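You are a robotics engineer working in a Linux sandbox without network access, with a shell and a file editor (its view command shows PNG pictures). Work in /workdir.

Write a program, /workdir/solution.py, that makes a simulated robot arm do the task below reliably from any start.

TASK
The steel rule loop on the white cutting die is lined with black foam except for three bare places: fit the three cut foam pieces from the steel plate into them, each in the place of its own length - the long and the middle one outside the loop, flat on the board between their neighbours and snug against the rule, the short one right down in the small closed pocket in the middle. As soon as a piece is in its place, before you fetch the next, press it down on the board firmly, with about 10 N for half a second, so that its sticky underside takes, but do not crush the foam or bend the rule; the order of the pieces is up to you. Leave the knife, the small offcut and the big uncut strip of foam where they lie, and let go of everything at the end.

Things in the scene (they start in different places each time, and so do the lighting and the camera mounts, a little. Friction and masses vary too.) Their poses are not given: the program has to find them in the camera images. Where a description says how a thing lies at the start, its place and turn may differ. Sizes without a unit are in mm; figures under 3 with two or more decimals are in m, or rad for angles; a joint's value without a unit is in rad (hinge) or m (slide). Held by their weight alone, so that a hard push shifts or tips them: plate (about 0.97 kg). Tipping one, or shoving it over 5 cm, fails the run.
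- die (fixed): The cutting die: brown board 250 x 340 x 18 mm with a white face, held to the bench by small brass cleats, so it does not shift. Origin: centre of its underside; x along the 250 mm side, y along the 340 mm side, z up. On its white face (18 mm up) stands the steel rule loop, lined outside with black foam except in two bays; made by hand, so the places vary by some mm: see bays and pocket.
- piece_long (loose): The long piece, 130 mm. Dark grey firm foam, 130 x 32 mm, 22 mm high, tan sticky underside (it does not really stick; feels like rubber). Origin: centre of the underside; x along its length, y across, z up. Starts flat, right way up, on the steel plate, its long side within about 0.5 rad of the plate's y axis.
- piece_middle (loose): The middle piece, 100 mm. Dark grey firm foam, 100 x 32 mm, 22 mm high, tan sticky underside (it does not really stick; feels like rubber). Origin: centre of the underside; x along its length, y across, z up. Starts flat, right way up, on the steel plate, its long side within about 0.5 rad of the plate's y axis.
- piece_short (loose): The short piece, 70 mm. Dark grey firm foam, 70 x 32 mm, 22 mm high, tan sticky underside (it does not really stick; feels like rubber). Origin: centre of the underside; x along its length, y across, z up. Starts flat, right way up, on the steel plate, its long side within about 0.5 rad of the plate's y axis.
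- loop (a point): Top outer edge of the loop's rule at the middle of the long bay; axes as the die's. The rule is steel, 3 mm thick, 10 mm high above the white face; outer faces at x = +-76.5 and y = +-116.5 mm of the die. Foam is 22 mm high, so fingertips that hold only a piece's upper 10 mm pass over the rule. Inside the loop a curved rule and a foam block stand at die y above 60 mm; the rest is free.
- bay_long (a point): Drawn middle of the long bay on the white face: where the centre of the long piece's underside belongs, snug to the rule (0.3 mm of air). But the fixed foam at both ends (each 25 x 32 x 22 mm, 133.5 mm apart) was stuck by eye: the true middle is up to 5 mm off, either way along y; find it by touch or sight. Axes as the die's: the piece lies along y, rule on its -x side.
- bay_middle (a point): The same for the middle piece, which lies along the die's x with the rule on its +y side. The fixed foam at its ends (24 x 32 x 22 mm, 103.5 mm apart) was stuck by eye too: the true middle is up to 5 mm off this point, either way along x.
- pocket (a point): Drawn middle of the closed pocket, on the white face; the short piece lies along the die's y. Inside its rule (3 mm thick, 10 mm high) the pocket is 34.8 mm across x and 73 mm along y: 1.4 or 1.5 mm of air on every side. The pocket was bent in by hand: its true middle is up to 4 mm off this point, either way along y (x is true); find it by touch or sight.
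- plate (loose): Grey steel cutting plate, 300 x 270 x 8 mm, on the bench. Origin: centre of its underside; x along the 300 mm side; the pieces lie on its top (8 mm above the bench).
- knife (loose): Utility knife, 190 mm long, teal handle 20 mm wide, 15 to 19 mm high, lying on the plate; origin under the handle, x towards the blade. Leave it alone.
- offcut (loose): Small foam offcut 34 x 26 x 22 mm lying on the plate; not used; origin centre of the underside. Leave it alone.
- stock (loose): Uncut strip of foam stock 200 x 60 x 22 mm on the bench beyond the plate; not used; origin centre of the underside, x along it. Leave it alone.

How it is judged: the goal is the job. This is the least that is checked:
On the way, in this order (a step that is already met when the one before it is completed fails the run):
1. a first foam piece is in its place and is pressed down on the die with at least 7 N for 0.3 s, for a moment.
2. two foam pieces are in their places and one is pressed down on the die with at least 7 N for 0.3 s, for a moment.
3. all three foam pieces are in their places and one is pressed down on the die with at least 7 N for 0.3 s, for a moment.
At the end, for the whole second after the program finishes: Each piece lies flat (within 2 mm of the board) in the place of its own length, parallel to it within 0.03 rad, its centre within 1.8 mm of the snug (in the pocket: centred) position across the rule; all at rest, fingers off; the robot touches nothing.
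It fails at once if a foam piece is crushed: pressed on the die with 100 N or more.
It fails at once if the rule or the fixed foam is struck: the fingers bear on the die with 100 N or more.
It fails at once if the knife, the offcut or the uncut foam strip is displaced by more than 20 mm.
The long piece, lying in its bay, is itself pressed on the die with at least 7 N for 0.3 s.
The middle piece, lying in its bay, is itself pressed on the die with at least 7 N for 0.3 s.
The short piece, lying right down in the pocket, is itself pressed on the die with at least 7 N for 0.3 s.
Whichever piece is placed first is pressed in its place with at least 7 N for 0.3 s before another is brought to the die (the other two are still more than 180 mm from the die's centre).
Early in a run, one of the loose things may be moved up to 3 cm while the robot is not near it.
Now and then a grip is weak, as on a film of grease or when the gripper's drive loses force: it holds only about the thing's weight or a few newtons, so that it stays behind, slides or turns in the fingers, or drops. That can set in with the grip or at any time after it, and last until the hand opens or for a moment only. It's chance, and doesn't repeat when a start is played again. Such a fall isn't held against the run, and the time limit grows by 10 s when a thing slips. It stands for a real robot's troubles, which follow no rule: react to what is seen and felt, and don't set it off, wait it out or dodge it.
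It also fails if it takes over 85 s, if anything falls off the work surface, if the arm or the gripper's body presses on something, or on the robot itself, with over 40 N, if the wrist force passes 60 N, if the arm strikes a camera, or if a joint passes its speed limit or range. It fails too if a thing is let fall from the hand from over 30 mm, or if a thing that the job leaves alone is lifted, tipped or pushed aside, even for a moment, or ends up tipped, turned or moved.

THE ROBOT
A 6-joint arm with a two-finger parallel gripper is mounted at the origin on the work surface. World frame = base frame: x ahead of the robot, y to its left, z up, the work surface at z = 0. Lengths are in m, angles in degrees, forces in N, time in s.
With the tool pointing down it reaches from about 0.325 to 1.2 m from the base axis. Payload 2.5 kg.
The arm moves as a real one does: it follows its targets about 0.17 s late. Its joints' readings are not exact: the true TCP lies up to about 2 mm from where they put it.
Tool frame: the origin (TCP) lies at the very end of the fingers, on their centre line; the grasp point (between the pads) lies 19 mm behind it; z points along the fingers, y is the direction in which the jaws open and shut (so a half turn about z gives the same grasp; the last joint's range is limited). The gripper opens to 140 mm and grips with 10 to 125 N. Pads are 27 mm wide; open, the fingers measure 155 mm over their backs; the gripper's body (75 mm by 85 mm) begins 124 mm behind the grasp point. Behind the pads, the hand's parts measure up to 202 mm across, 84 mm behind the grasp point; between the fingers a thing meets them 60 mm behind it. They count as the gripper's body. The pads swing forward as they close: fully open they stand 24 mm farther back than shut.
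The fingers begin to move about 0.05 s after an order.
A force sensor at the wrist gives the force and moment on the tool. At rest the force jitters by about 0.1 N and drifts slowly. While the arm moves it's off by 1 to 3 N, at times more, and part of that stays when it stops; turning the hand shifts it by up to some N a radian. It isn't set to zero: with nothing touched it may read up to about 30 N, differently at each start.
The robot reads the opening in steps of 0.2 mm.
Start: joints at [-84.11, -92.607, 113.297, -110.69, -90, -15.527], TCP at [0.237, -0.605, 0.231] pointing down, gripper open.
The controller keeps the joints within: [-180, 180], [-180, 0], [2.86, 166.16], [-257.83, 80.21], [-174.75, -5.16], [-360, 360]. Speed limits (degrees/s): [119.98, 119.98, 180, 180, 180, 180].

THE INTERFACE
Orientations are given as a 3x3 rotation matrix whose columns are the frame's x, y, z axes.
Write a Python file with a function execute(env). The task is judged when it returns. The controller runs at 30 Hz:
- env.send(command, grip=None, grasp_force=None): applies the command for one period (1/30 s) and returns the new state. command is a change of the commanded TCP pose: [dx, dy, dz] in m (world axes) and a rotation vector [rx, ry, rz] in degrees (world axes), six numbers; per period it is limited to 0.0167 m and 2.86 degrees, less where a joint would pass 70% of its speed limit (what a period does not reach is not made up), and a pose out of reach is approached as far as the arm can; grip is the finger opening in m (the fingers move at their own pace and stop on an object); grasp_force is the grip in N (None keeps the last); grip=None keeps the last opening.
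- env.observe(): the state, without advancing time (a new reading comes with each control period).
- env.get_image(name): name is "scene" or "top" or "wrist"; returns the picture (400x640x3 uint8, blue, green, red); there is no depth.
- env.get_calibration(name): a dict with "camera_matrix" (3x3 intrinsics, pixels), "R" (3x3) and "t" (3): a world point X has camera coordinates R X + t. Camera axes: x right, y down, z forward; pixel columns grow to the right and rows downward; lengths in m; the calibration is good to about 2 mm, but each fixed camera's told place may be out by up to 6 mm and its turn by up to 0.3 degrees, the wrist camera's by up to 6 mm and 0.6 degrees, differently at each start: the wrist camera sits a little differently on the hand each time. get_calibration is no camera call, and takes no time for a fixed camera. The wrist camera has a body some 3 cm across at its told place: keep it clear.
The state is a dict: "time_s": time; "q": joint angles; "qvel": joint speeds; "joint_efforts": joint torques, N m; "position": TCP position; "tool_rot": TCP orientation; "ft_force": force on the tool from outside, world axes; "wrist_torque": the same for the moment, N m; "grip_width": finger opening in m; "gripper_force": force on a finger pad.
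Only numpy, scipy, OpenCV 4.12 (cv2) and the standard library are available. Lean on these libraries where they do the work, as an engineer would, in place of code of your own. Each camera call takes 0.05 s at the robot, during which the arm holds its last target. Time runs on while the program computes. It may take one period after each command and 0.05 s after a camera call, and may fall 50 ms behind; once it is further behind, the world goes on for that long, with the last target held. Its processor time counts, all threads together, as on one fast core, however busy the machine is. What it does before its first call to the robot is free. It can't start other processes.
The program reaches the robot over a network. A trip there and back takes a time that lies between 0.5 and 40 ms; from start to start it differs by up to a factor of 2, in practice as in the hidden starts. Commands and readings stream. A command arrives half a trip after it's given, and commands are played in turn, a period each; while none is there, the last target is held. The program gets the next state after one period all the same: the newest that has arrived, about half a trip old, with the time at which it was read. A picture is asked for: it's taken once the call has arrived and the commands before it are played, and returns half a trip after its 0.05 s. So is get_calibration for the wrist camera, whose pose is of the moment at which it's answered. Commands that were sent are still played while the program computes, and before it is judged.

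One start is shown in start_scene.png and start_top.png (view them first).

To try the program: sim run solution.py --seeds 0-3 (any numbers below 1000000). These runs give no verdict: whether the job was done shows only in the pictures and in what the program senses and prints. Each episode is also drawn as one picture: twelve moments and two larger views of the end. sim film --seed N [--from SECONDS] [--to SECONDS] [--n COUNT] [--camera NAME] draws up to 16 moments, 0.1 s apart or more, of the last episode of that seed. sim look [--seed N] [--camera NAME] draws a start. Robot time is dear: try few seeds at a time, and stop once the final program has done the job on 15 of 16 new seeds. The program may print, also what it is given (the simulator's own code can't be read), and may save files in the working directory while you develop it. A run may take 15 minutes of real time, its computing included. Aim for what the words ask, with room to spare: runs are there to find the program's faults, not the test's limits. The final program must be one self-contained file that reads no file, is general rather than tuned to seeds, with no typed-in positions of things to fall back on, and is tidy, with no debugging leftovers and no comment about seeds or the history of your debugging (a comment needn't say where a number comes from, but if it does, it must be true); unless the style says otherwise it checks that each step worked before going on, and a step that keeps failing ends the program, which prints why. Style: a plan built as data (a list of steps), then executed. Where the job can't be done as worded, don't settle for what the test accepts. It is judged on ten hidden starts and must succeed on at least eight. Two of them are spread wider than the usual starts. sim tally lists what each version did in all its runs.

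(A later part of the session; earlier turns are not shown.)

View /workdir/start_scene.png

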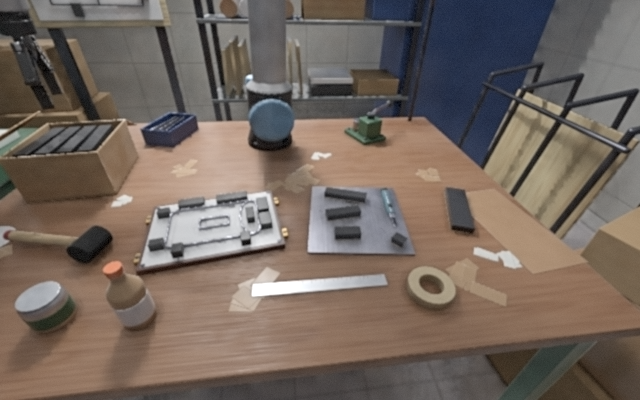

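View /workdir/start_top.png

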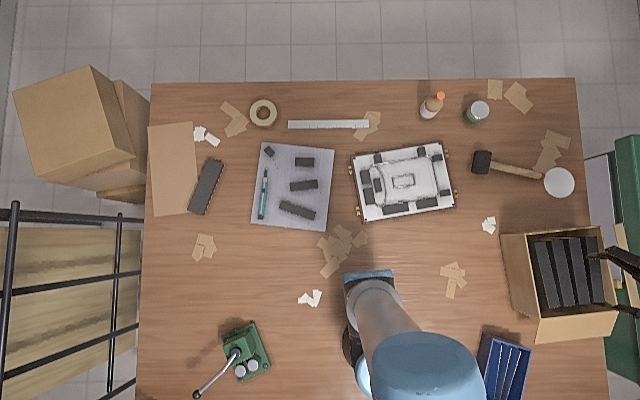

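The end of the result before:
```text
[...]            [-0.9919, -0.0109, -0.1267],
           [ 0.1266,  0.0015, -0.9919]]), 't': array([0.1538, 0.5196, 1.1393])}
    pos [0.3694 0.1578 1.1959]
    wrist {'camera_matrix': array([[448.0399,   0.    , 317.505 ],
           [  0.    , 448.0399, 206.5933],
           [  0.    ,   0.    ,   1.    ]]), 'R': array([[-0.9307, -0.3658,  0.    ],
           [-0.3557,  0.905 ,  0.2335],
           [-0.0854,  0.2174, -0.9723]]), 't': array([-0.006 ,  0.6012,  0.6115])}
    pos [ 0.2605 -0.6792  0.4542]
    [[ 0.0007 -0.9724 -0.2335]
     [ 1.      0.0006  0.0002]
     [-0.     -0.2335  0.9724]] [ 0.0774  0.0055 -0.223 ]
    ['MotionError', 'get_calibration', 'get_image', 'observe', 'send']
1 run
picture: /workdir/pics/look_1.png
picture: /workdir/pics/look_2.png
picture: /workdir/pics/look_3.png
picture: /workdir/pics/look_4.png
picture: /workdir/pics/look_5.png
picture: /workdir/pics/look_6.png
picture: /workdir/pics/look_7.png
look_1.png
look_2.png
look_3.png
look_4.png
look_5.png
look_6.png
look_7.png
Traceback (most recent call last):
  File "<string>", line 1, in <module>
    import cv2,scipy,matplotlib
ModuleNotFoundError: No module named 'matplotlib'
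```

```bash
cd /workdir; python3 -c "
import cv2,numpy as np
I=[cv2.imread(f'pics/look_{i}.png') for i in range(2,8)]
print(I[0].shape)
cv2.imwrite('m.png',np.vstack([np.hstack(I[i:i+2]) for i in (0,2,4)]))"
```

View /workdir/m.png

View /workdir/pics/look_1.png

```text
(400, 640, 3)
```

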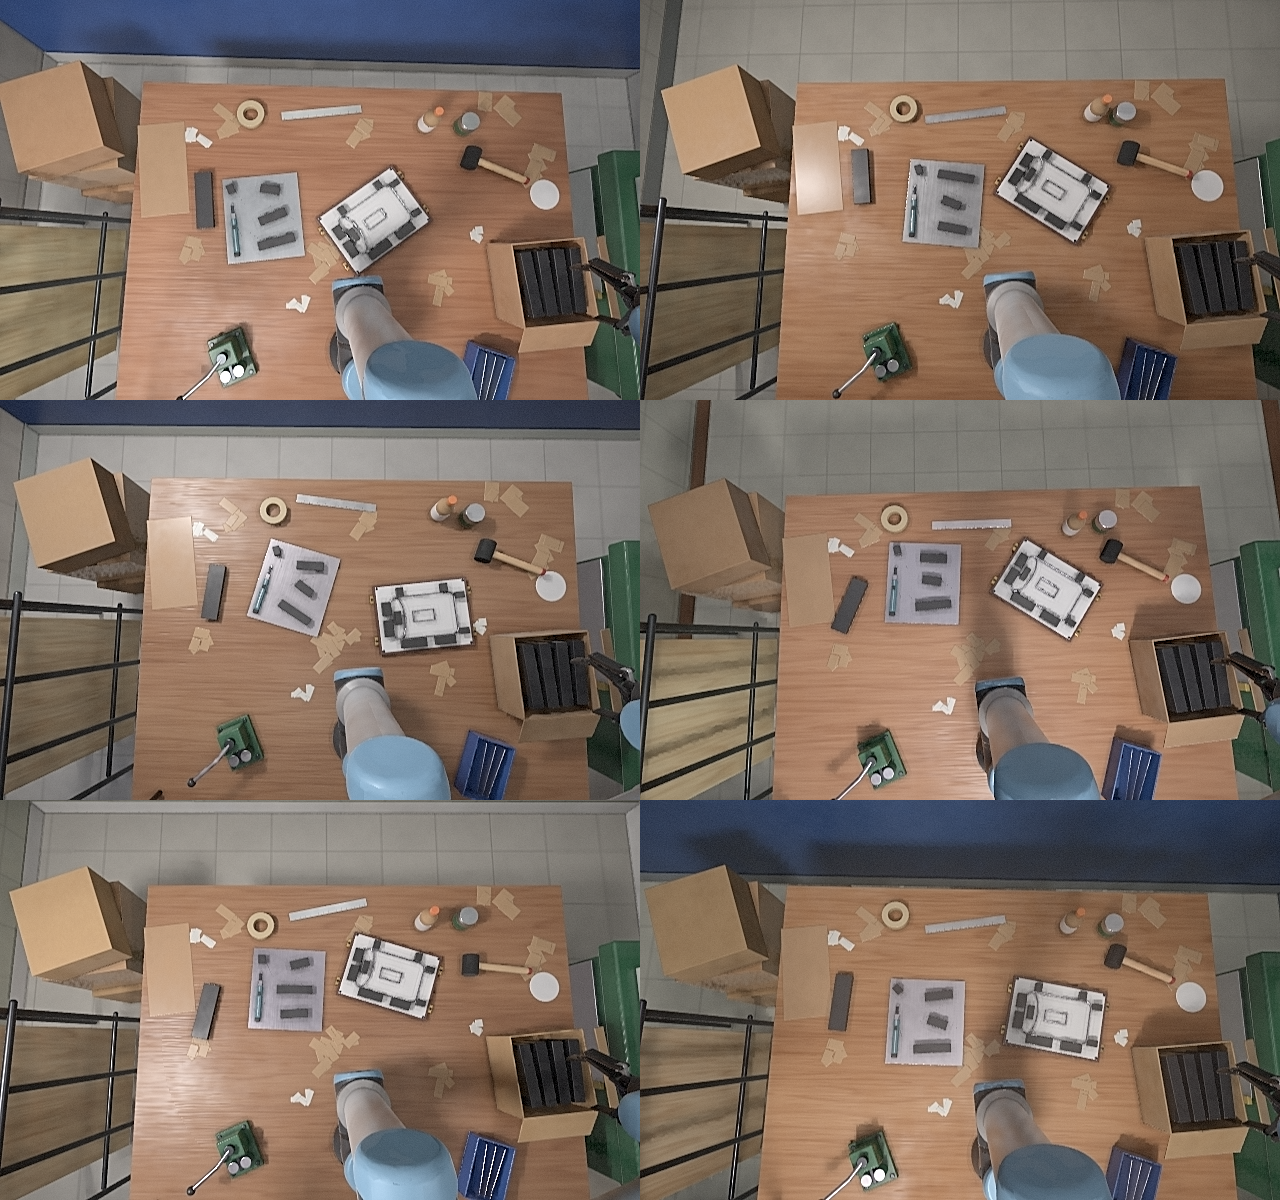

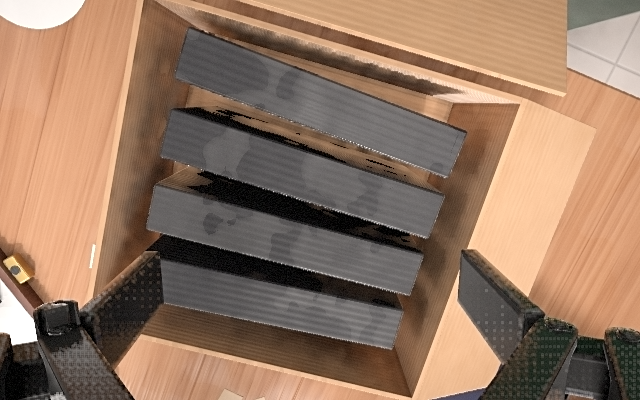

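```bash
cd /workdir; mkdir -p d; cat > probe1.py <<'E'
import numpy as np, cv2, pickle
from scipy.spatial.transform import Rotation as Ro
def down(y): 
    c,s=np.cos(y),np.sin(y); return np.array([[c,s,0],[s,-c,0],[0,0,-1.]])
def execute(env):
    np.set_printoptions(precision=4,suppress=True)
    s=env.observe(); P=[np.array(s['position']),np.arctan2(s['tool_rot'][1][0],s['tool_rot'][0][0])]
    D=[];L=[]
    def snap(n):
        t0=env.observe()['time_s']
        im=env.get_image(n); c=env.get_calibration(n); s=env.observe(); D.append((n,im,c,s)); print(n,t0,s['time_s'],s['position'],s['position']-P[0],s['grip_width'],s['ft_force']); return c
    def mv(p,y,T,g=None,w=14):
        p=np.array(p);n=int(T*30);u=np.linspace(0,1,n+1);u=u**3*(10-15*u+6*u*u)
        for d in np.diff(u): L.append(env.send([*(d*(p-P[0])),0,0,np.degrees(d*(y-P[1]))],grip=g))
        P[:]=p,y
        for i in range(w): L.append(env.send([0]*6))
    c=snap('top'); snap('scene')
    def bp(u,v,z):
        R=c['R'];o=-R.T@c['t'];d=R.T@np.linalg.solve(c['camera_matrix'],[u,v,1]);return o+d*(z-o[2])/d[2]
    die=bp(403,181,.018); pl=bp(302,186,.03); print(die,pl)
    y=-np.pi/2+.2
    mv(P[0]+[0,0,.04],P[1],.5,w=0)
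    mv([*die[:2],.22],y,2); snap('wrist')
    mv([*die[:2],.22],y+np.pi/2,2.2); snap('wrist')
    mv([*die[:2],.10],y+np.pi/2,1); snap('wrist')
    mv([*die[:2],.10],y,2.2); snap('wrist')
    mv([*die[:2],.06],y,1,g=.032); snap('wrist')
    mv([*(die[:2]+.093*np.array([np.cos(.2),np.sin(.2)])),.06],y,1,g=.07); snap('wrist')
    mv([*pl[:2],.18],-np.pi/2,2,g=.14); snap('wrist')
    mv([*pl[:2],.06],y,1,g=.06); snap('wrist')
    mv([*pl[:2],.06],y,.5,g=.0); snap('wrist')
    pickle.dump((D,L),open('d/p1.pkl','wb'))
E
sim run probe1.py --seeds 0; python3 -c "
import cv2,numpy as np,pickle
D,L=pickle.load(open('d/p1.pkl','rb'))
I=[d[1] for d in D[2:]]
for i,m in enumerate(I): cv2.imwrite(f'd/w{i}.png',cv2.resize(m,None,fx=2,fy=2,interpolation=cv2.INTER_CUBIC))
cv2.imwrite('m.png',np.vstack([np.hstack(I[i:i+3]) for i in (0,3,6)]))"
```

View /workdir/m.png

```text
seed 0: ran (19.77 s)
  peaks (forces smoothed over 0.04 s; joint_speed as a share of its limit): {'wrist_N': 1.29, 'joint_speed': 0.42}
  printed:
    top 0.0 0.0583 [ 0.2373 -0.6051  0.2312] [-0. -0.  0.] 0.13991900000000002 [  3.9212   7.6283 -12.6496]
    scene 0.0583 0.125 [ 0.2373 -0.6051  0.2312] [ 0.  0. -0.] 0.13991900000000002 [  3.9168   7.5715 -12.6186]
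    [ 0.578  -0.1536  0.018 ] [0.5537 0.2118 0.03  ]
    wrist 3.0917 3.175 [ 0.5735 -0.1596  0.2207] [-0.0045 -0.006   0.0007] 0.13991900000000002 [  4.2064   7.4931 -12.826 ]
    wrist 5.8417 5.925 [ 0.5735 -0.1596  0.2208] [-0.0045 -0.006   0.0008] 0.13991900000000002 [  1.5783   6.2881 -12.6743]
    wrist 7.3917 7.475 [ 0.5735 -0.1596  0.1007] [-0.0045 -0.006   0.0007] 0.13991900000000002 [  1.6184   6.3729 -12.7402]
    wrist 10.1417 10.225 [ 0.5735 -0.1596  0.1007] [-0.0045 -0.006   0.0007] 0.13991900000000002 [  4.1715   7.515  -12.4681]
    wrist 11.6917 11.775 [ 0.5735 -0.1596  0.0607] [-0.0045 -0.006   0.0007] 0.03206 [  4.2096   7.6085 -12.6162]
    wrist 13.2417 13.325 [ 0.6646 -0.1411  0.0607] [-0.0045 -0.006   0.0007] 0.070074 [  4.1944   7.4167 -12.7149]
    wrist 15.7917 15.875 [0.5492 0.2058 0.1807] [-0.0045 -0.006   0.0007] 0.13991900000000002 [  4.6684   7.2833 -12.6476]
    wrist 17.3417 17.4167 [0.5492 0.2058 0.0607] [-0.0045 -0.006   0.0007] 0.059998 [  4.1571   7.5134 -12.6907]
    wrist 18.3833 18.4667 [0.5492 0.2058 0.0607] [-0.0045 -0.006   0.0007] 0.0 [  4.2048   7.4818 -12.6979]
seed 0 drawn, picture: /workdir/pics/film_2_0.png
1 run
```

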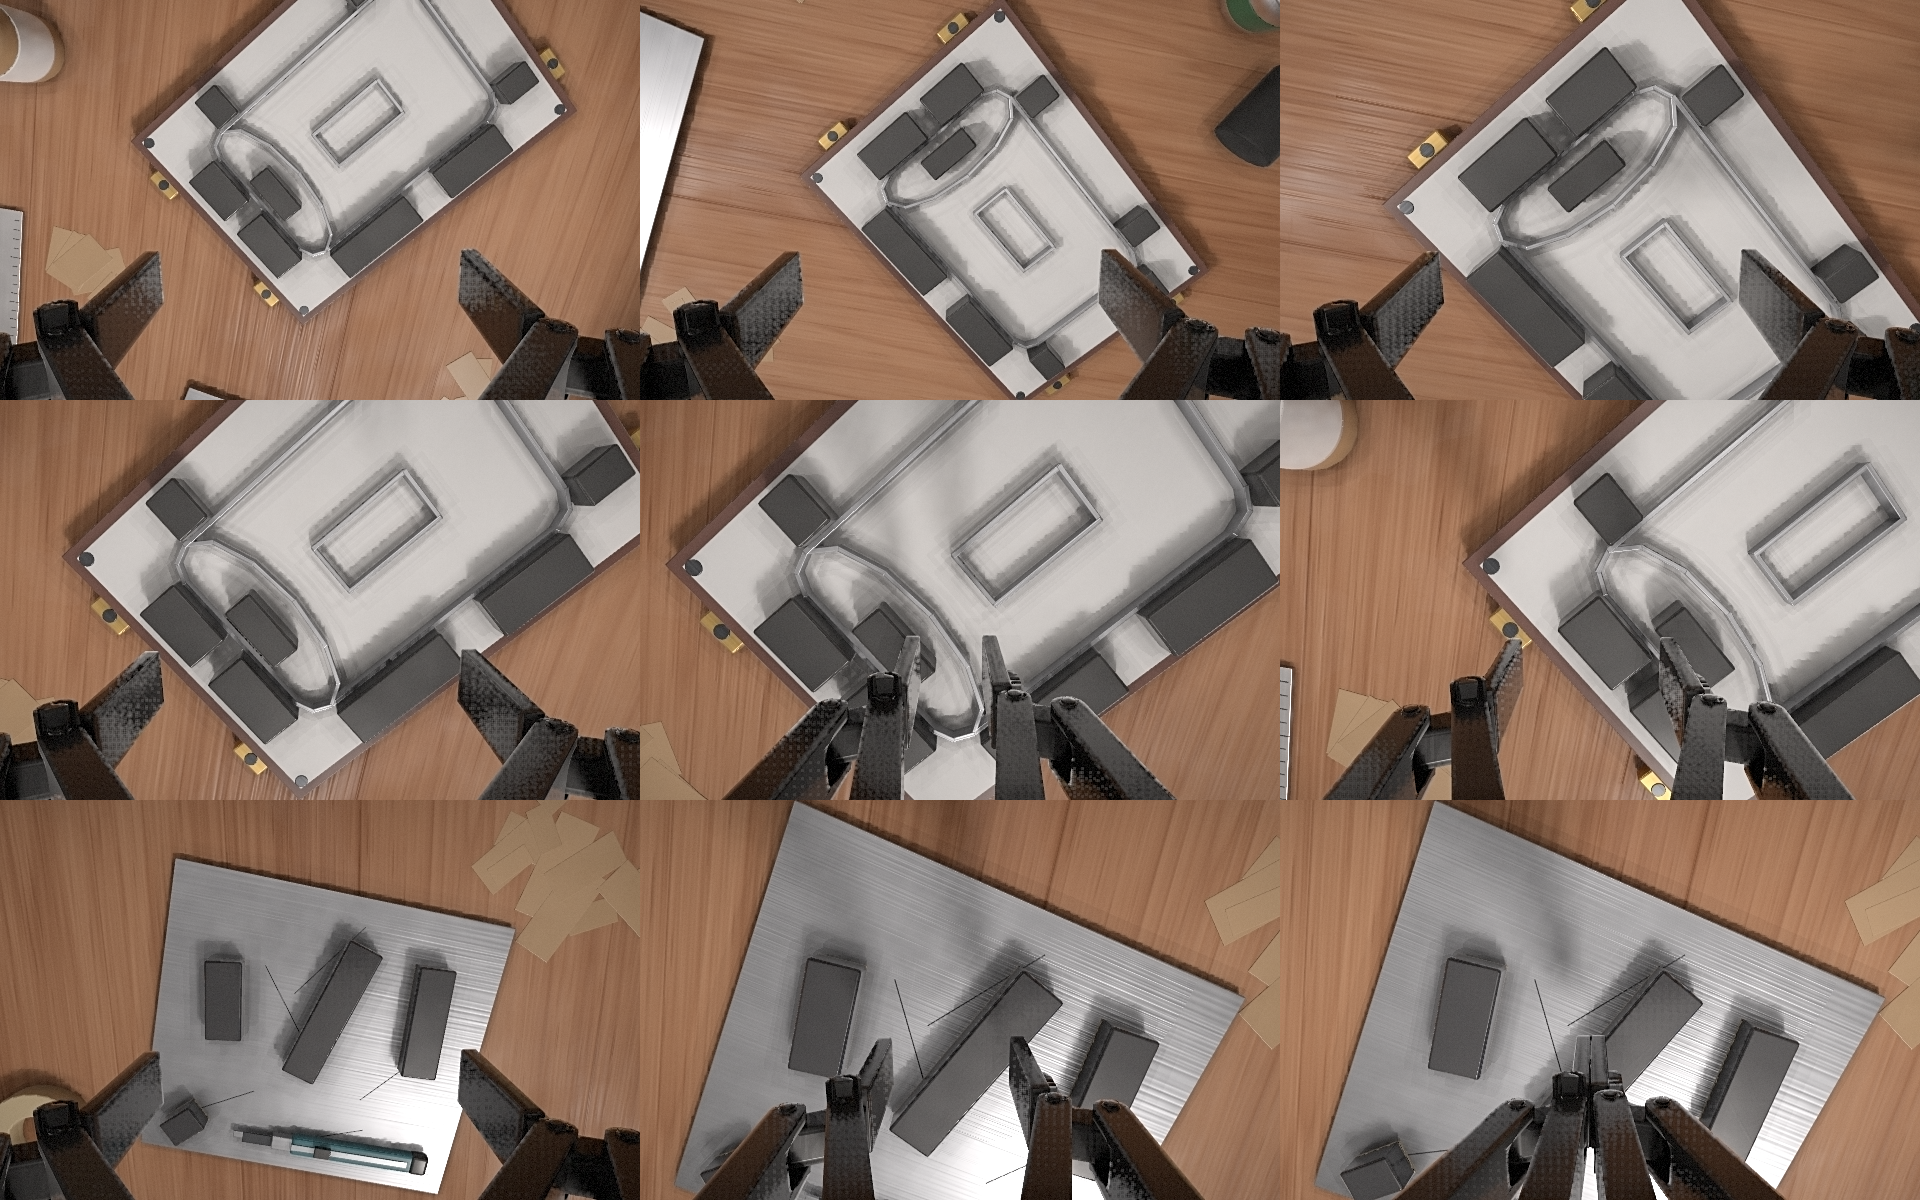

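View /workdir/d/w2.png

View /workdir/d/w4.png

View /workdir/d/w7.png

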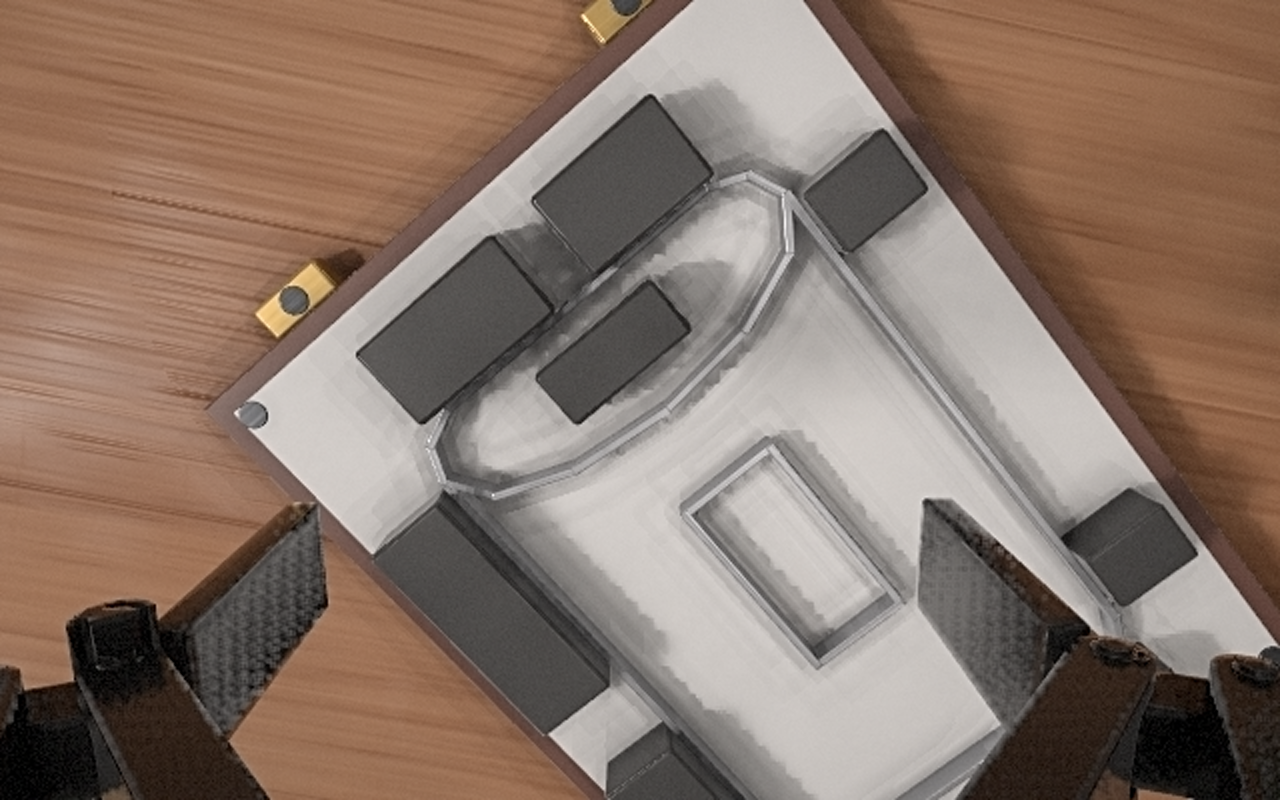

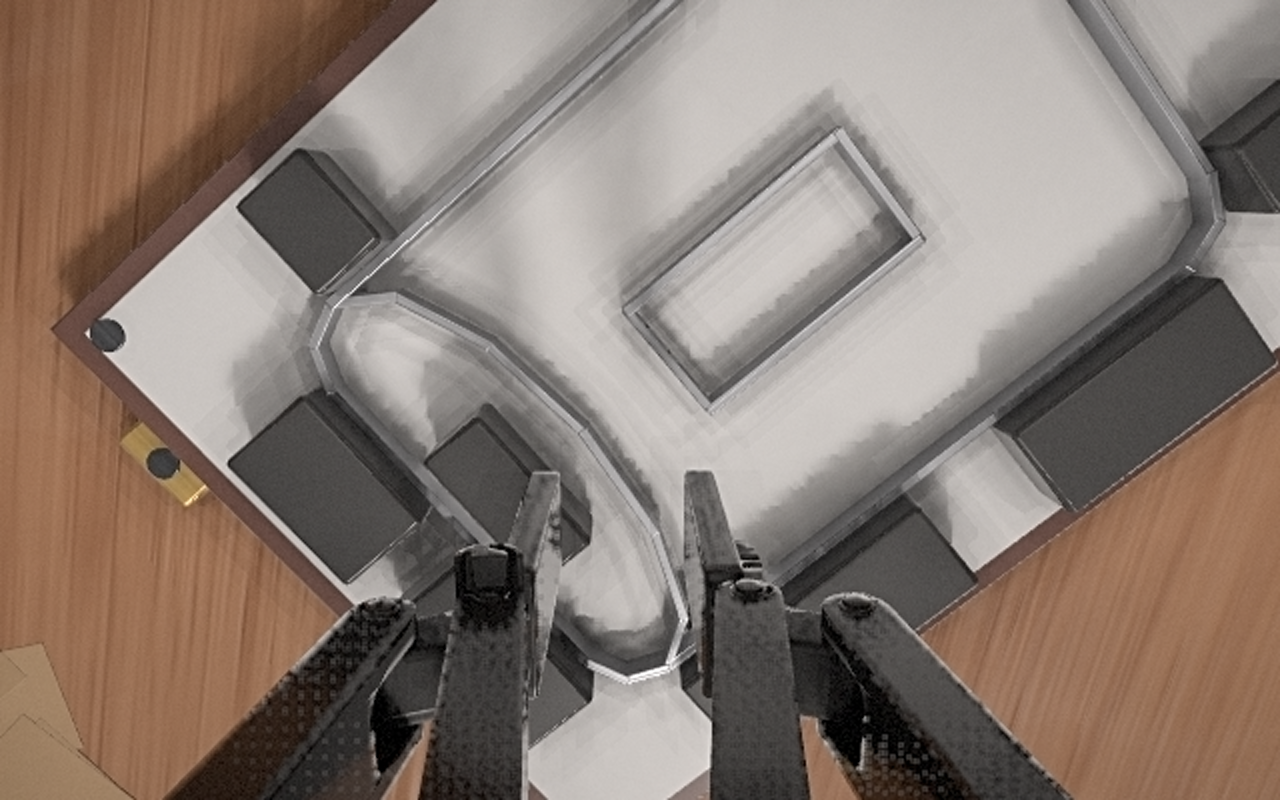

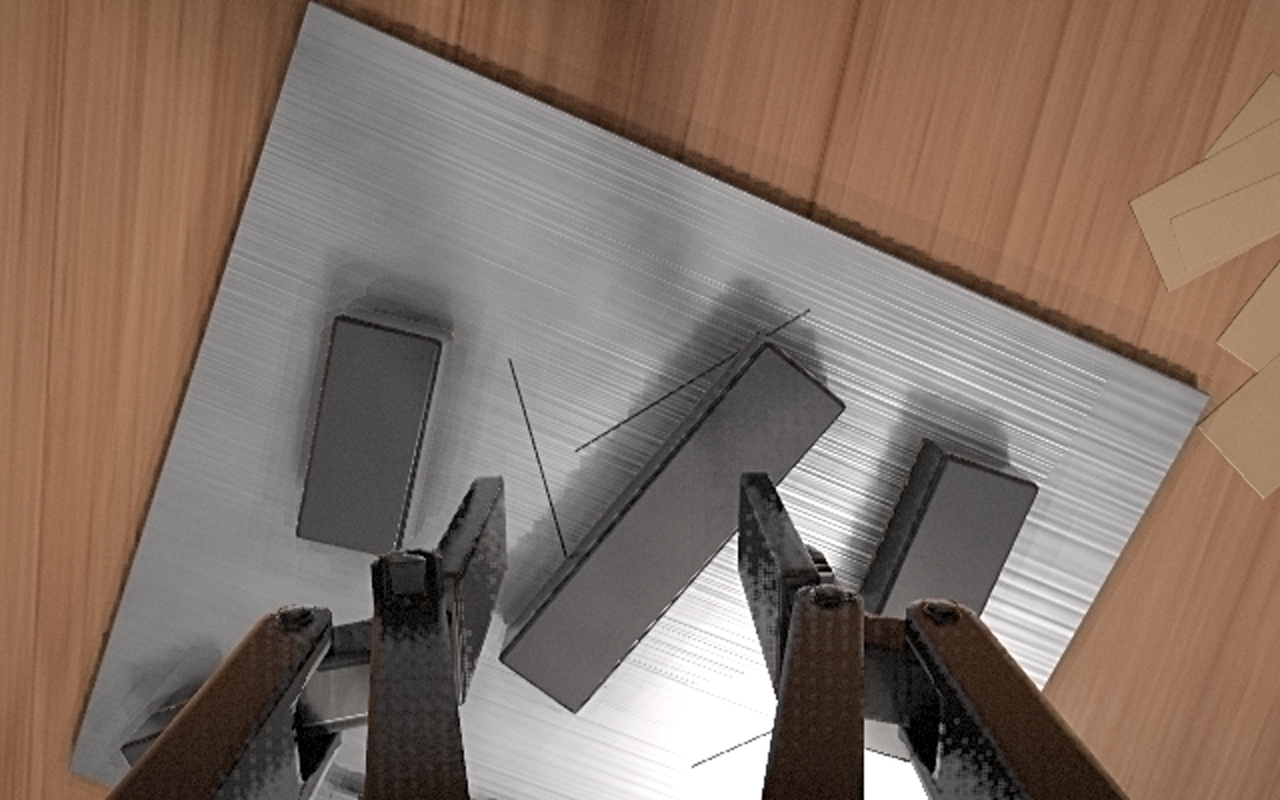

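```bash
cd /workdir; cat > off1.py <<'E'
import numpy as np, cv2, pickle
from scipy.spatial.transform import Rotation as Ro
from scipy.optimize import least_squares
from scipy.ndimage import map_coordinates
np.set_printoptions(precision=3,suppress=True,linewidth=150)
D,L=pickle.load(open('d/p1.pkl','rb'))
for n,im,c,s in D[2:]:
    Rt=s['tool_rot'];R=c['R'];print(Ro.from_matrix(Rt.T@R.T).as_rotvec(degrees=True),1e3*Rt.T@(-R.T@c['t']-s['position']))
def rect(im,K,R,t,z,x0,y0,yaw,w,h,res):
    c,s=np.cos(yaw),np.sin(yaw)
    A=np.array([[c,-s,x0],[s,c,y0],[0,0,1]])@np.array([[res,0,-w/2],[0,-res,h/2],[0,0,1]])
    H=K@np.c_[R[:,0],R[:,1],R[:,2]*z+t]@A
    return cv2.warpPerspective(im,H,(int(w/res),int(h/res)),flags=cv2.INTER_CUBIC|cv2.WARP_INVERSE_MAP)
n,im,c,s=D[0]
cv2.imwrite('m.png',rect(im,c['camera_matrix'],c['R'],c['t'],.018,.6,0,-np.pi/2,1.2,.8,.001))
V=D[2:8]
def cam(v,p):
    n,im,c,s=v
    dR=Ro.from_rotvec(p[3:6],degrees=True).as_matrix()
    K=c['camera_matrix'].copy();K[0,0]*=1+p[11]/100;K[1,1]*=1+p[11]/100
    return K,dR@c['R'],dR@c['t']+p[:3]*1e-3
def proj(v,p,X):
    K,R,t=cam(v,p)
    W=X*1e-3@Ro.from_euler('z',p[8],degrees=True).as_matrix().T+[p[6]*1e-3,p[7]*1e-3,0]
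    x=W@R.T+t;x=x[:,:2]/x[:,2:];x=x*(1+p[12]/100*(x**2).sum(1,keepdims=True))
    return x*K[0,0]+K[:2,2]
def model(p):
    a,b=p[9:11];C=np.array([[a,b,18],[-a,b,18],[-a,-b,18],[a,-b,18]]);u=np.linspace(.07,.93,40)[:,None]
    X=np.vstack([C[i]*(1-u)+C[(i+1)%4]*u for i in range(4)]);N=np.repeat([[0,1,0],[-1,0,0],[0,-1,0],[1,0,0]],40,0)
    return X,N
n,im,c,s=V[1]
R=c['R'];o=-R.T@c['t']
def bp(u,v,z):
    d=R.T@np.linalg.solve(c['camera_matrix'],[u,v,1]);return o+d*(z-o[2])/d[2]
q=np.array([bp(*u,.018) for u in [(177,178),(360,15),(554,270),(380,395)]]);print(q)
p=np.zeros(13);p[6:8]=q.mean(0)[:2]*1e3;d=q[1]-q[0];p[8]=np.degrees(np.arctan2(d[1],d[0]));p[9:11]=117,162
for rng in (14,8,3,3):
    M=[]
    for v in V:
        g=v[1].min(2).astype(float);X,N=model(p);u=proj(v,p,X);tn=proj(v,p,X+np.cross(N,[0,0,1]))-u;n=tn[:,::-1]*[1,-1];n/=np.linalg.norm(n,axis=1)[:,None];n*=np.sign((n*(proj(v,p,X+N)-u)).sum(1))[:,None]
        k=np.arange(-rng,rng+.01,.1);S=u[:,None]+n[:,None]*k[None,:,None]
        f=lambda S:map_coordinates(g,[S[...,1],S[...,0]],order=3,mode='nearest')
        G=f(S-.7*n[:,None])-f(S+.7*n[:,None]);i=G.argmax(1);e=u+n*k[i][:,None]
        ok=(G.max(1)>50)&(e[:,0]>3)&(e[:,0]<636)&(e[:,1]>3)&(e[:,1]<396)
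        M.append((e,n,ok))
    def res(p):
        X,N=model(p)
        return np.concatenate([((proj(v,p,X)-e)*n).sum(1)[ok] for v,(e,n,ok) in zip(V,M)]+[p[:3]/10,p[3:6]/1,p[11:13]/2])
    r=least_squares(res,p,loss='cauchy',f_scale=rng/8);p=r.x;print(p,np.median(abs(r.fun)),len(r.fun))
X,N=model(p)
for v,(e,n,ok) in zip(V,M):
    r=((proj(v,p,X)-e)*n).sum(1);r[~ok]=np.nan;print(np.nanmedian(r.reshape(8,20),1))
pickle.dump(p,open('d/p1fit.pkl','wb'))
for z,nm in ((.04,'a'),(.028,'b')):
    I=[rect(v[1],*cam(v,p),z,p[6]/1e3,p[7]/1e3,np.radians(p[8]),.26,.36,.0004) for v in (V[0],V[1],V[3])]
    for m in I:
        for x in range(-120,121,20):
            for y in range(-160,161,20): cv2.circle(m,(int((x+130)*2.5),int((180-y)*2.5)),1,(0,0,255) if x*y else (0,255,0),-1)
    cv2.imwrite(nm+'.png',np.hstack(I))
E
python3 off1.py
```

View /workdir/a.png

View /workdir/b.png

View /workdir/m.png

```text
[-10.61  -10.601  89.51 ] [  77.423    5.518 -222.928]
[-10.606 -10.606  89.508] [  77.413    5.518 -222.897]
[-10.608 -10.601  89.505] [  77.421    5.492 -222.947]
[-10.604 -10.601  89.508] [  77.444    5.497 -222.96 ]
[-10.607 -10.597  89.505] [  77.417    5.504 -222.943]
[-10.607 -10.598  89.505] [  77.426    5.501 -222.952]
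[-10.603 -10.598  89.504] [  77.412    5.515 -222.975]
[-10.61  -10.594  89.507] [  77.411    5.536 -222.924]
[-10.606 -10.599  89.502] [  77.396    5.511 -222.965]
[[ 0.551 -0.032  0.018]
 [ 0.729 -0.172  0.018]
 [ 0.533 -0.418  0.018]
 [ 0.357 -0.279  0.018]]
[   4.028    3.659    1.678   -0.103   -0.459   -0.768  546.007 -223.13   -39.061  116.786  161.468    0.416    0.226] 0.16010814367810822 568
[   4.09     3.655    1.79    -0.104   -0.471   -0.773  545.995 -223.228  -39.061  116.855  161.605    0.394    0.113] 0.16734155265666892 565
[   3.839    3.62     2.018   -0.108   -0.437   -0.749  546.078 -223.184  -39.034  116.75   161.406    0.604   -0.232] 0.11440752132778886 544
[   3.872    3.599    2.006   -0.111   -0.441   -0.752  546.076 -223.178  -39.038  116.753  161.413    0.594   -0.207] 0.10401656406939694 545
[-0.292 -0.291 -0.196  0.005  0.095 -0.001  0.19   0.093]
[-0.1   -0.095  0.201  0.207  0.1    0.05  -0.107 -0.106]
[ 0.103  0.11  -0.309 -0.054    nan    nan  0.213  0.12 ]
[ 0.051  0.001 -0.192  0.015 -0.968    nan    nan -0.102]
[ 0.198 -1.498 -0.088 -0.089    nan    nan    nan -0.205]
[-0.014  0.09   3.009    nan    nan    nan    nan -0.003]
/workdir/off1.py:52: RuntimeWarning: All-NaN slice encountered
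  r=((proj(v,p,X)-e)*n).sum(1);r[~ok]=np.nan;print(np.nanmedian(r.reshape(8,20),1))
```

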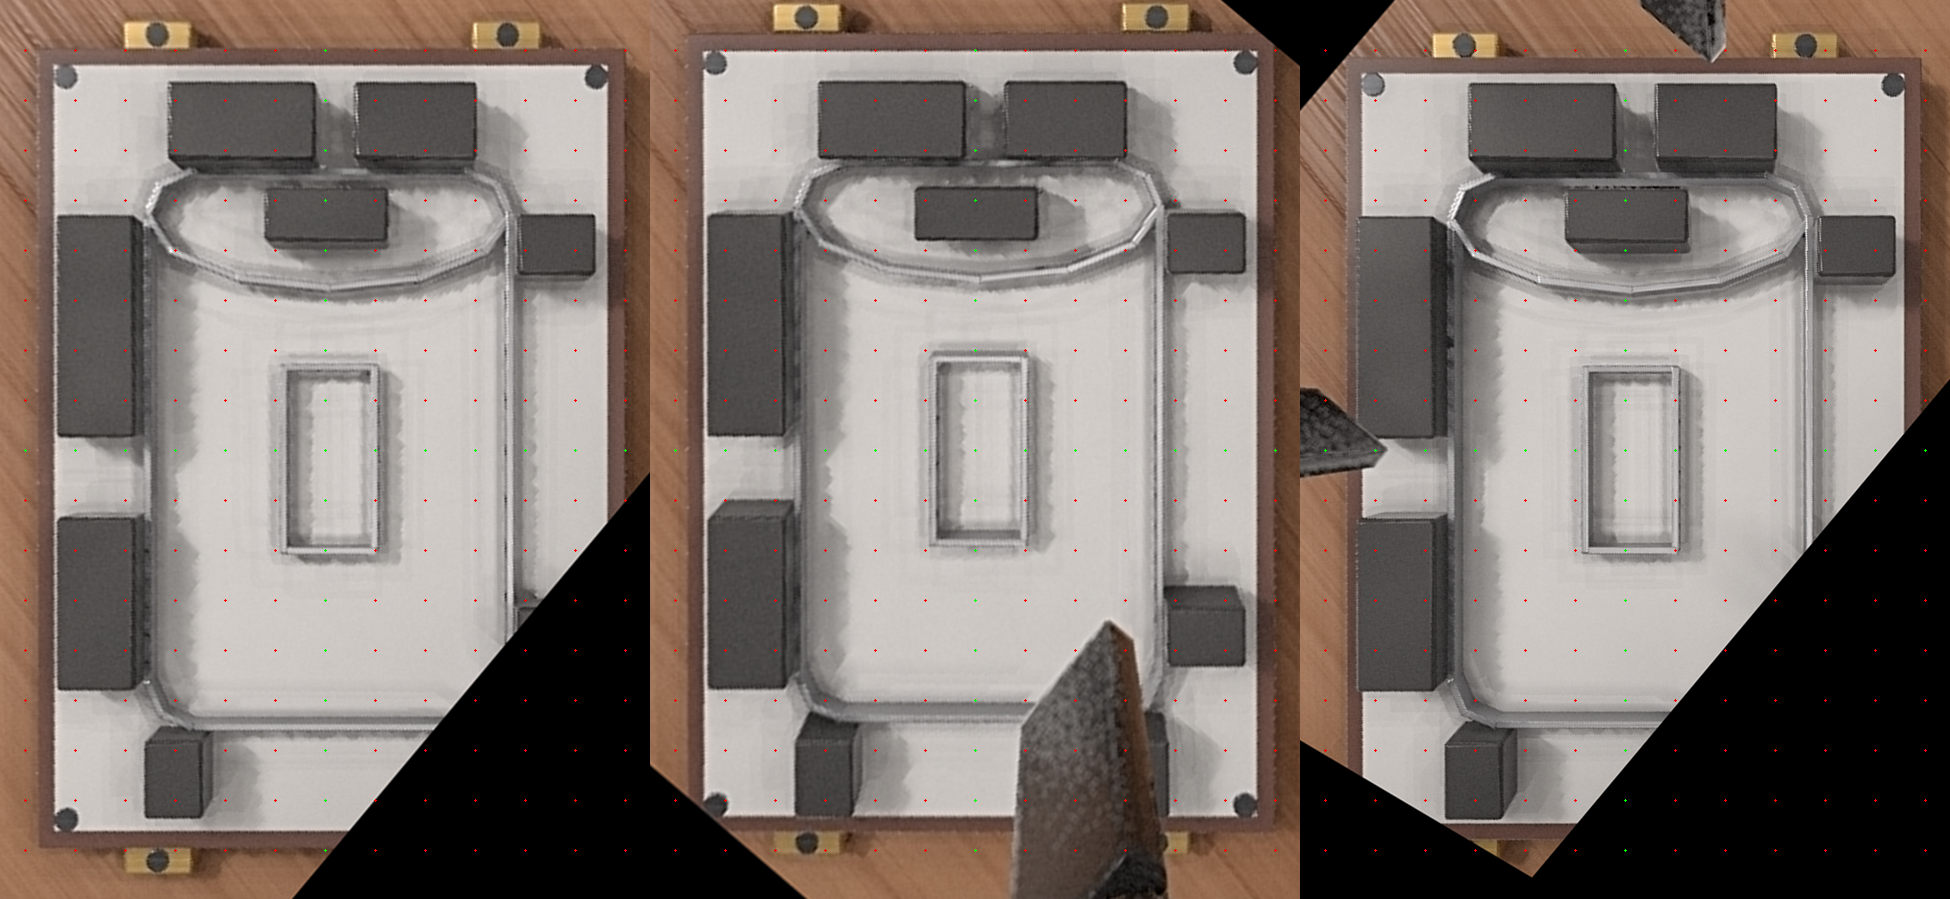

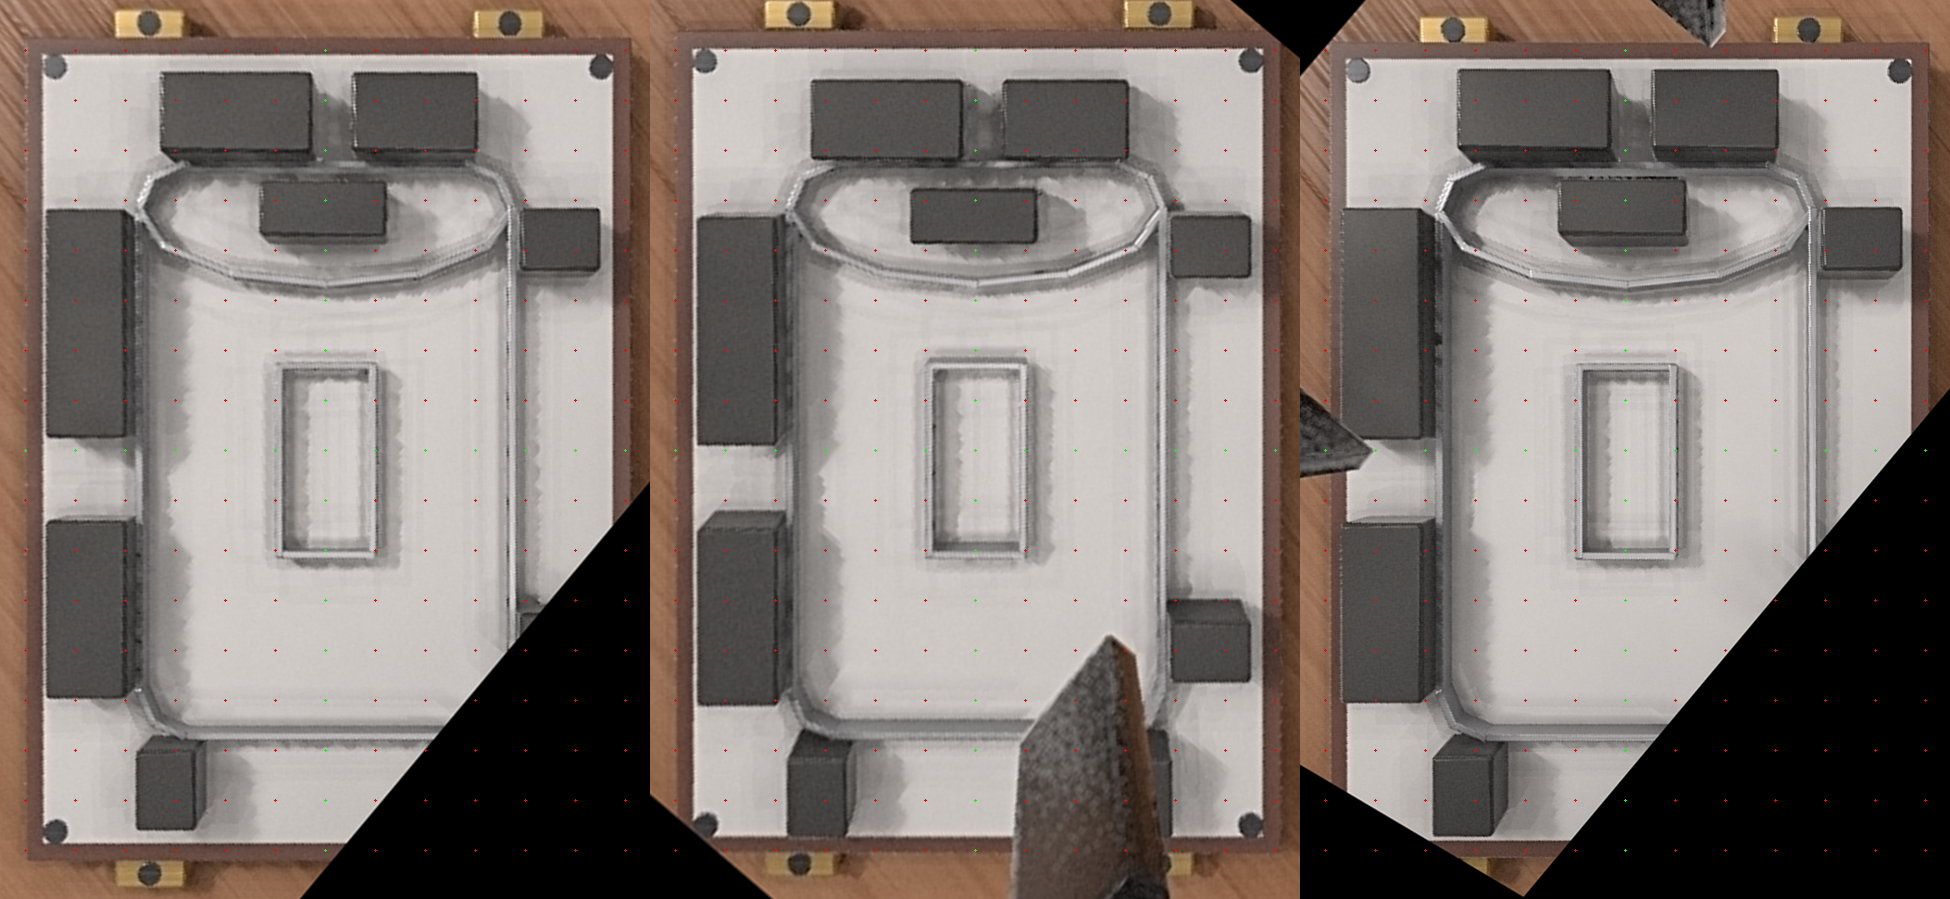

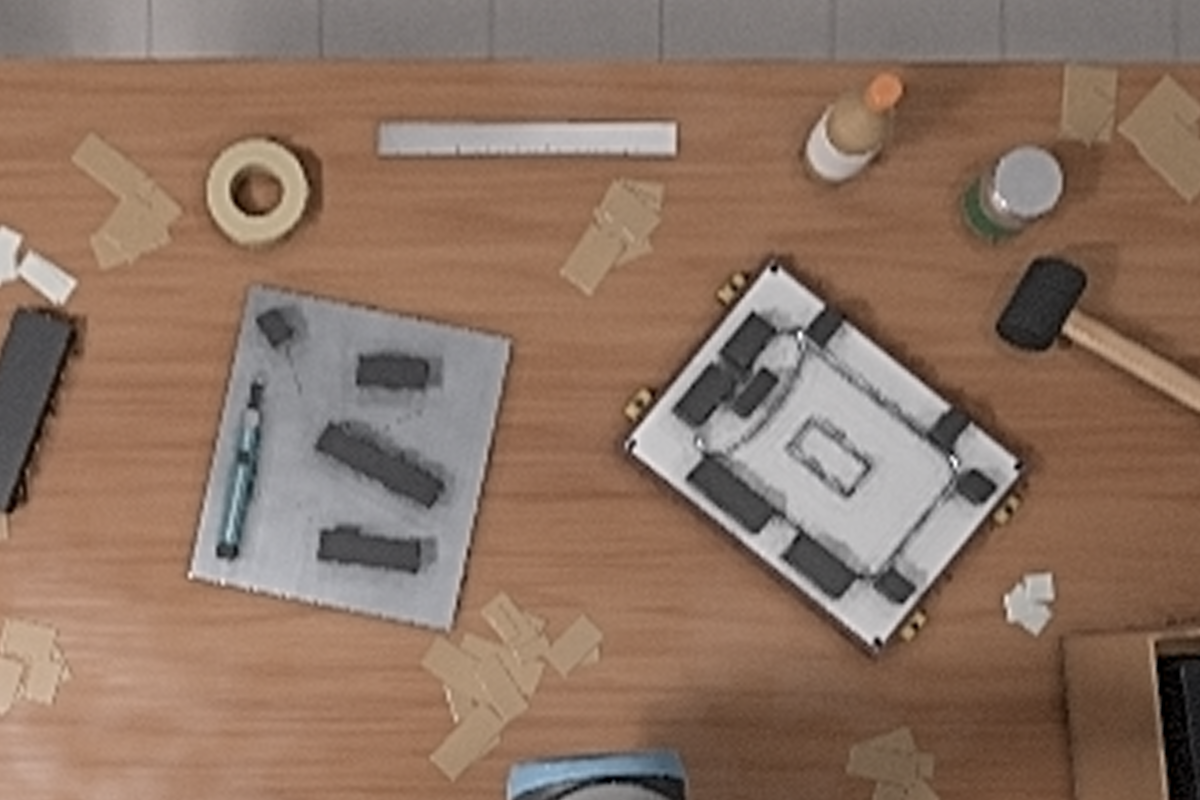

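```bash
cd /workdir; cat >> off1.py <<'E'
print('lag')
T=np.array([s['time_s'] for s in L]);Z=np.array([s['position'][2] for s in L]);F=np.array([s['ft_force'] for s in L])
i0=15+74+80;u=np.clip(np.arange(1,45)/30,0,1);u=u**3*(10-15*u+6*u*u)
print(np.c_[T[i0:i0+44],220.75-120*u,Z[i0:i0+44]*1e3,F[i0:i0+44]])
print([round(s['grip_width']*1e3,1) for s in L[i0+124:i0+168]])
for v in V:
    m=rect(v[1],*cam(v,p),.028,p[6]/1e3,p[7]/1e3,np.radians(p[8]),.06,.12,.0002)
    I.append(m)
cv2.imwrite('m.png',np.hstack(I[3:]))
E
python3 off1.py 2>/dev/null| sed -n '/lag/,$p'
```

View /workdir/m.png

```text
lag
[[  5.958 220.708 220.714   1.46    6.349 -12.845]
 [  5.992 220.429 220.723   1.529   6.399 -12.805]
 [  6.025 219.723 220.677   1.535   6.3   -12.625]
 [  6.058 218.444 220.669   1.556   6.267 -12.598]
 [  6.092 216.491 220.576   1.606   6.33  -12.484]
 [  6.125 213.8   220.287   1.437   6.39  -12.316]
 [  6.158 210.343 219.739   1.312   6.328 -11.965]
 [  6.192 206.126 218.778   1.418   6.027 -11.854]
 [  6.225 201.18  217.301   1.128   5.66  -11.662]
 [  6.258 195.565 215.325   0.772   5.849 -11.424]
 [  6.292 189.358 212.638   0.766   5.572 -11.21 ]
 [  6.325 182.657 209.356   0.769   5.801 -10.675]
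 [  6.358 175.573 205.279   1.364   6.078 -11.641]
 [  6.392 168.228 200.617   1.399   6.143 -11.939]
 [  6.425 160.75  195.386   0.642   6.185 -12.574]
 [  6.458 153.272 189.612   1.394   6.059 -12.409]
 [  6.492 145.927 183.386   0.405   6.389 -13.147]
 [  6.525 138.843 176.792   0.651   5.148 -12.318]
 [  6.558 132.142 169.871  -0.213   4.764 -12.574]
 [  6.592 125.935 162.844   1.049   5.716 -13.451]
 [  6.625 120.32  155.758   1.122   6.276 -12.54 ]
 [  6.658 115.374 148.763   3.114   6.207 -12.99 ]
 [  6.692 111.157 141.999   3.388   6.352 -12.449]
 [  6.725 107.7   135.542   2.11    6.063 -12.625]
 [  6.758 105.009 129.491   1.435   5.919 -13.029]
 [  6.792 103.056 124.047   1.452   5.785 -13.758]
 [  6.825 101.777 119.156   2.292   5.941 -13.418]
 [  6.858 101.071 114.864   2.01    5.989 -12.797]
 [  6.892 100.792 111.362   1.712   5.971 -12.559]
 [  6.925 100.75  108.502   0.801   6.598 -12.835]
 [  6.958 100.75  106.14    1.197   6.136 -13.258]
 [  6.992 100.75  104.411   1.673   6.234 -13.137]
 [  7.025 100.75  103.188   1.569   6.098 -13.183]
 [  7.058 100.75  102.354   1.4     6.247 -12.864]
 [  7.092 100.75  101.798   1.329   6.515 -12.738]
 [  7.125 100.75  101.41    1.339   6.438 -12.54 ]
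 [  7.158 100.75  101.178   1.592   6.654 -12.371]
 [  7.192 100.75  101.021   1.555   6.456 -12.467]
 [  7.225 100.75  100.885   1.548   6.467 -12.68 ]
 [  7.258 100.75  100.852   1.484   6.447 -12.709]
 [  7.292 100.75  100.801   1.487   6.495 -12.742]
 [  7.325 100.75  100.764   1.672   6.461 -12.608]
 [  7.358 100.75  100.781   1.625   6.357 -12.657]
 [  7.392 100.75  100.703   1.52    6.386 -12.575]]
[139.9, 139.9, 134.2, 126.0, 117.7, 109.2, 101.0, 92.7, 84.3, 76.0, 67.6, 59.3, 51.1, 42.6, 34.6, 32.3, 32.1, 32.1, 32.1, 32.1, 32.1, 32.1, 32.1, 32.1, 32.1, 32.1, 32.1, 32.1, 32.1, 32.1, 32.1, 32.1, 32.1, 32.1, 32.1, 32.1, 32.1, 32.1, 32.1, 32.1, 32.1, 32.1, 32.1, 32.1]
```

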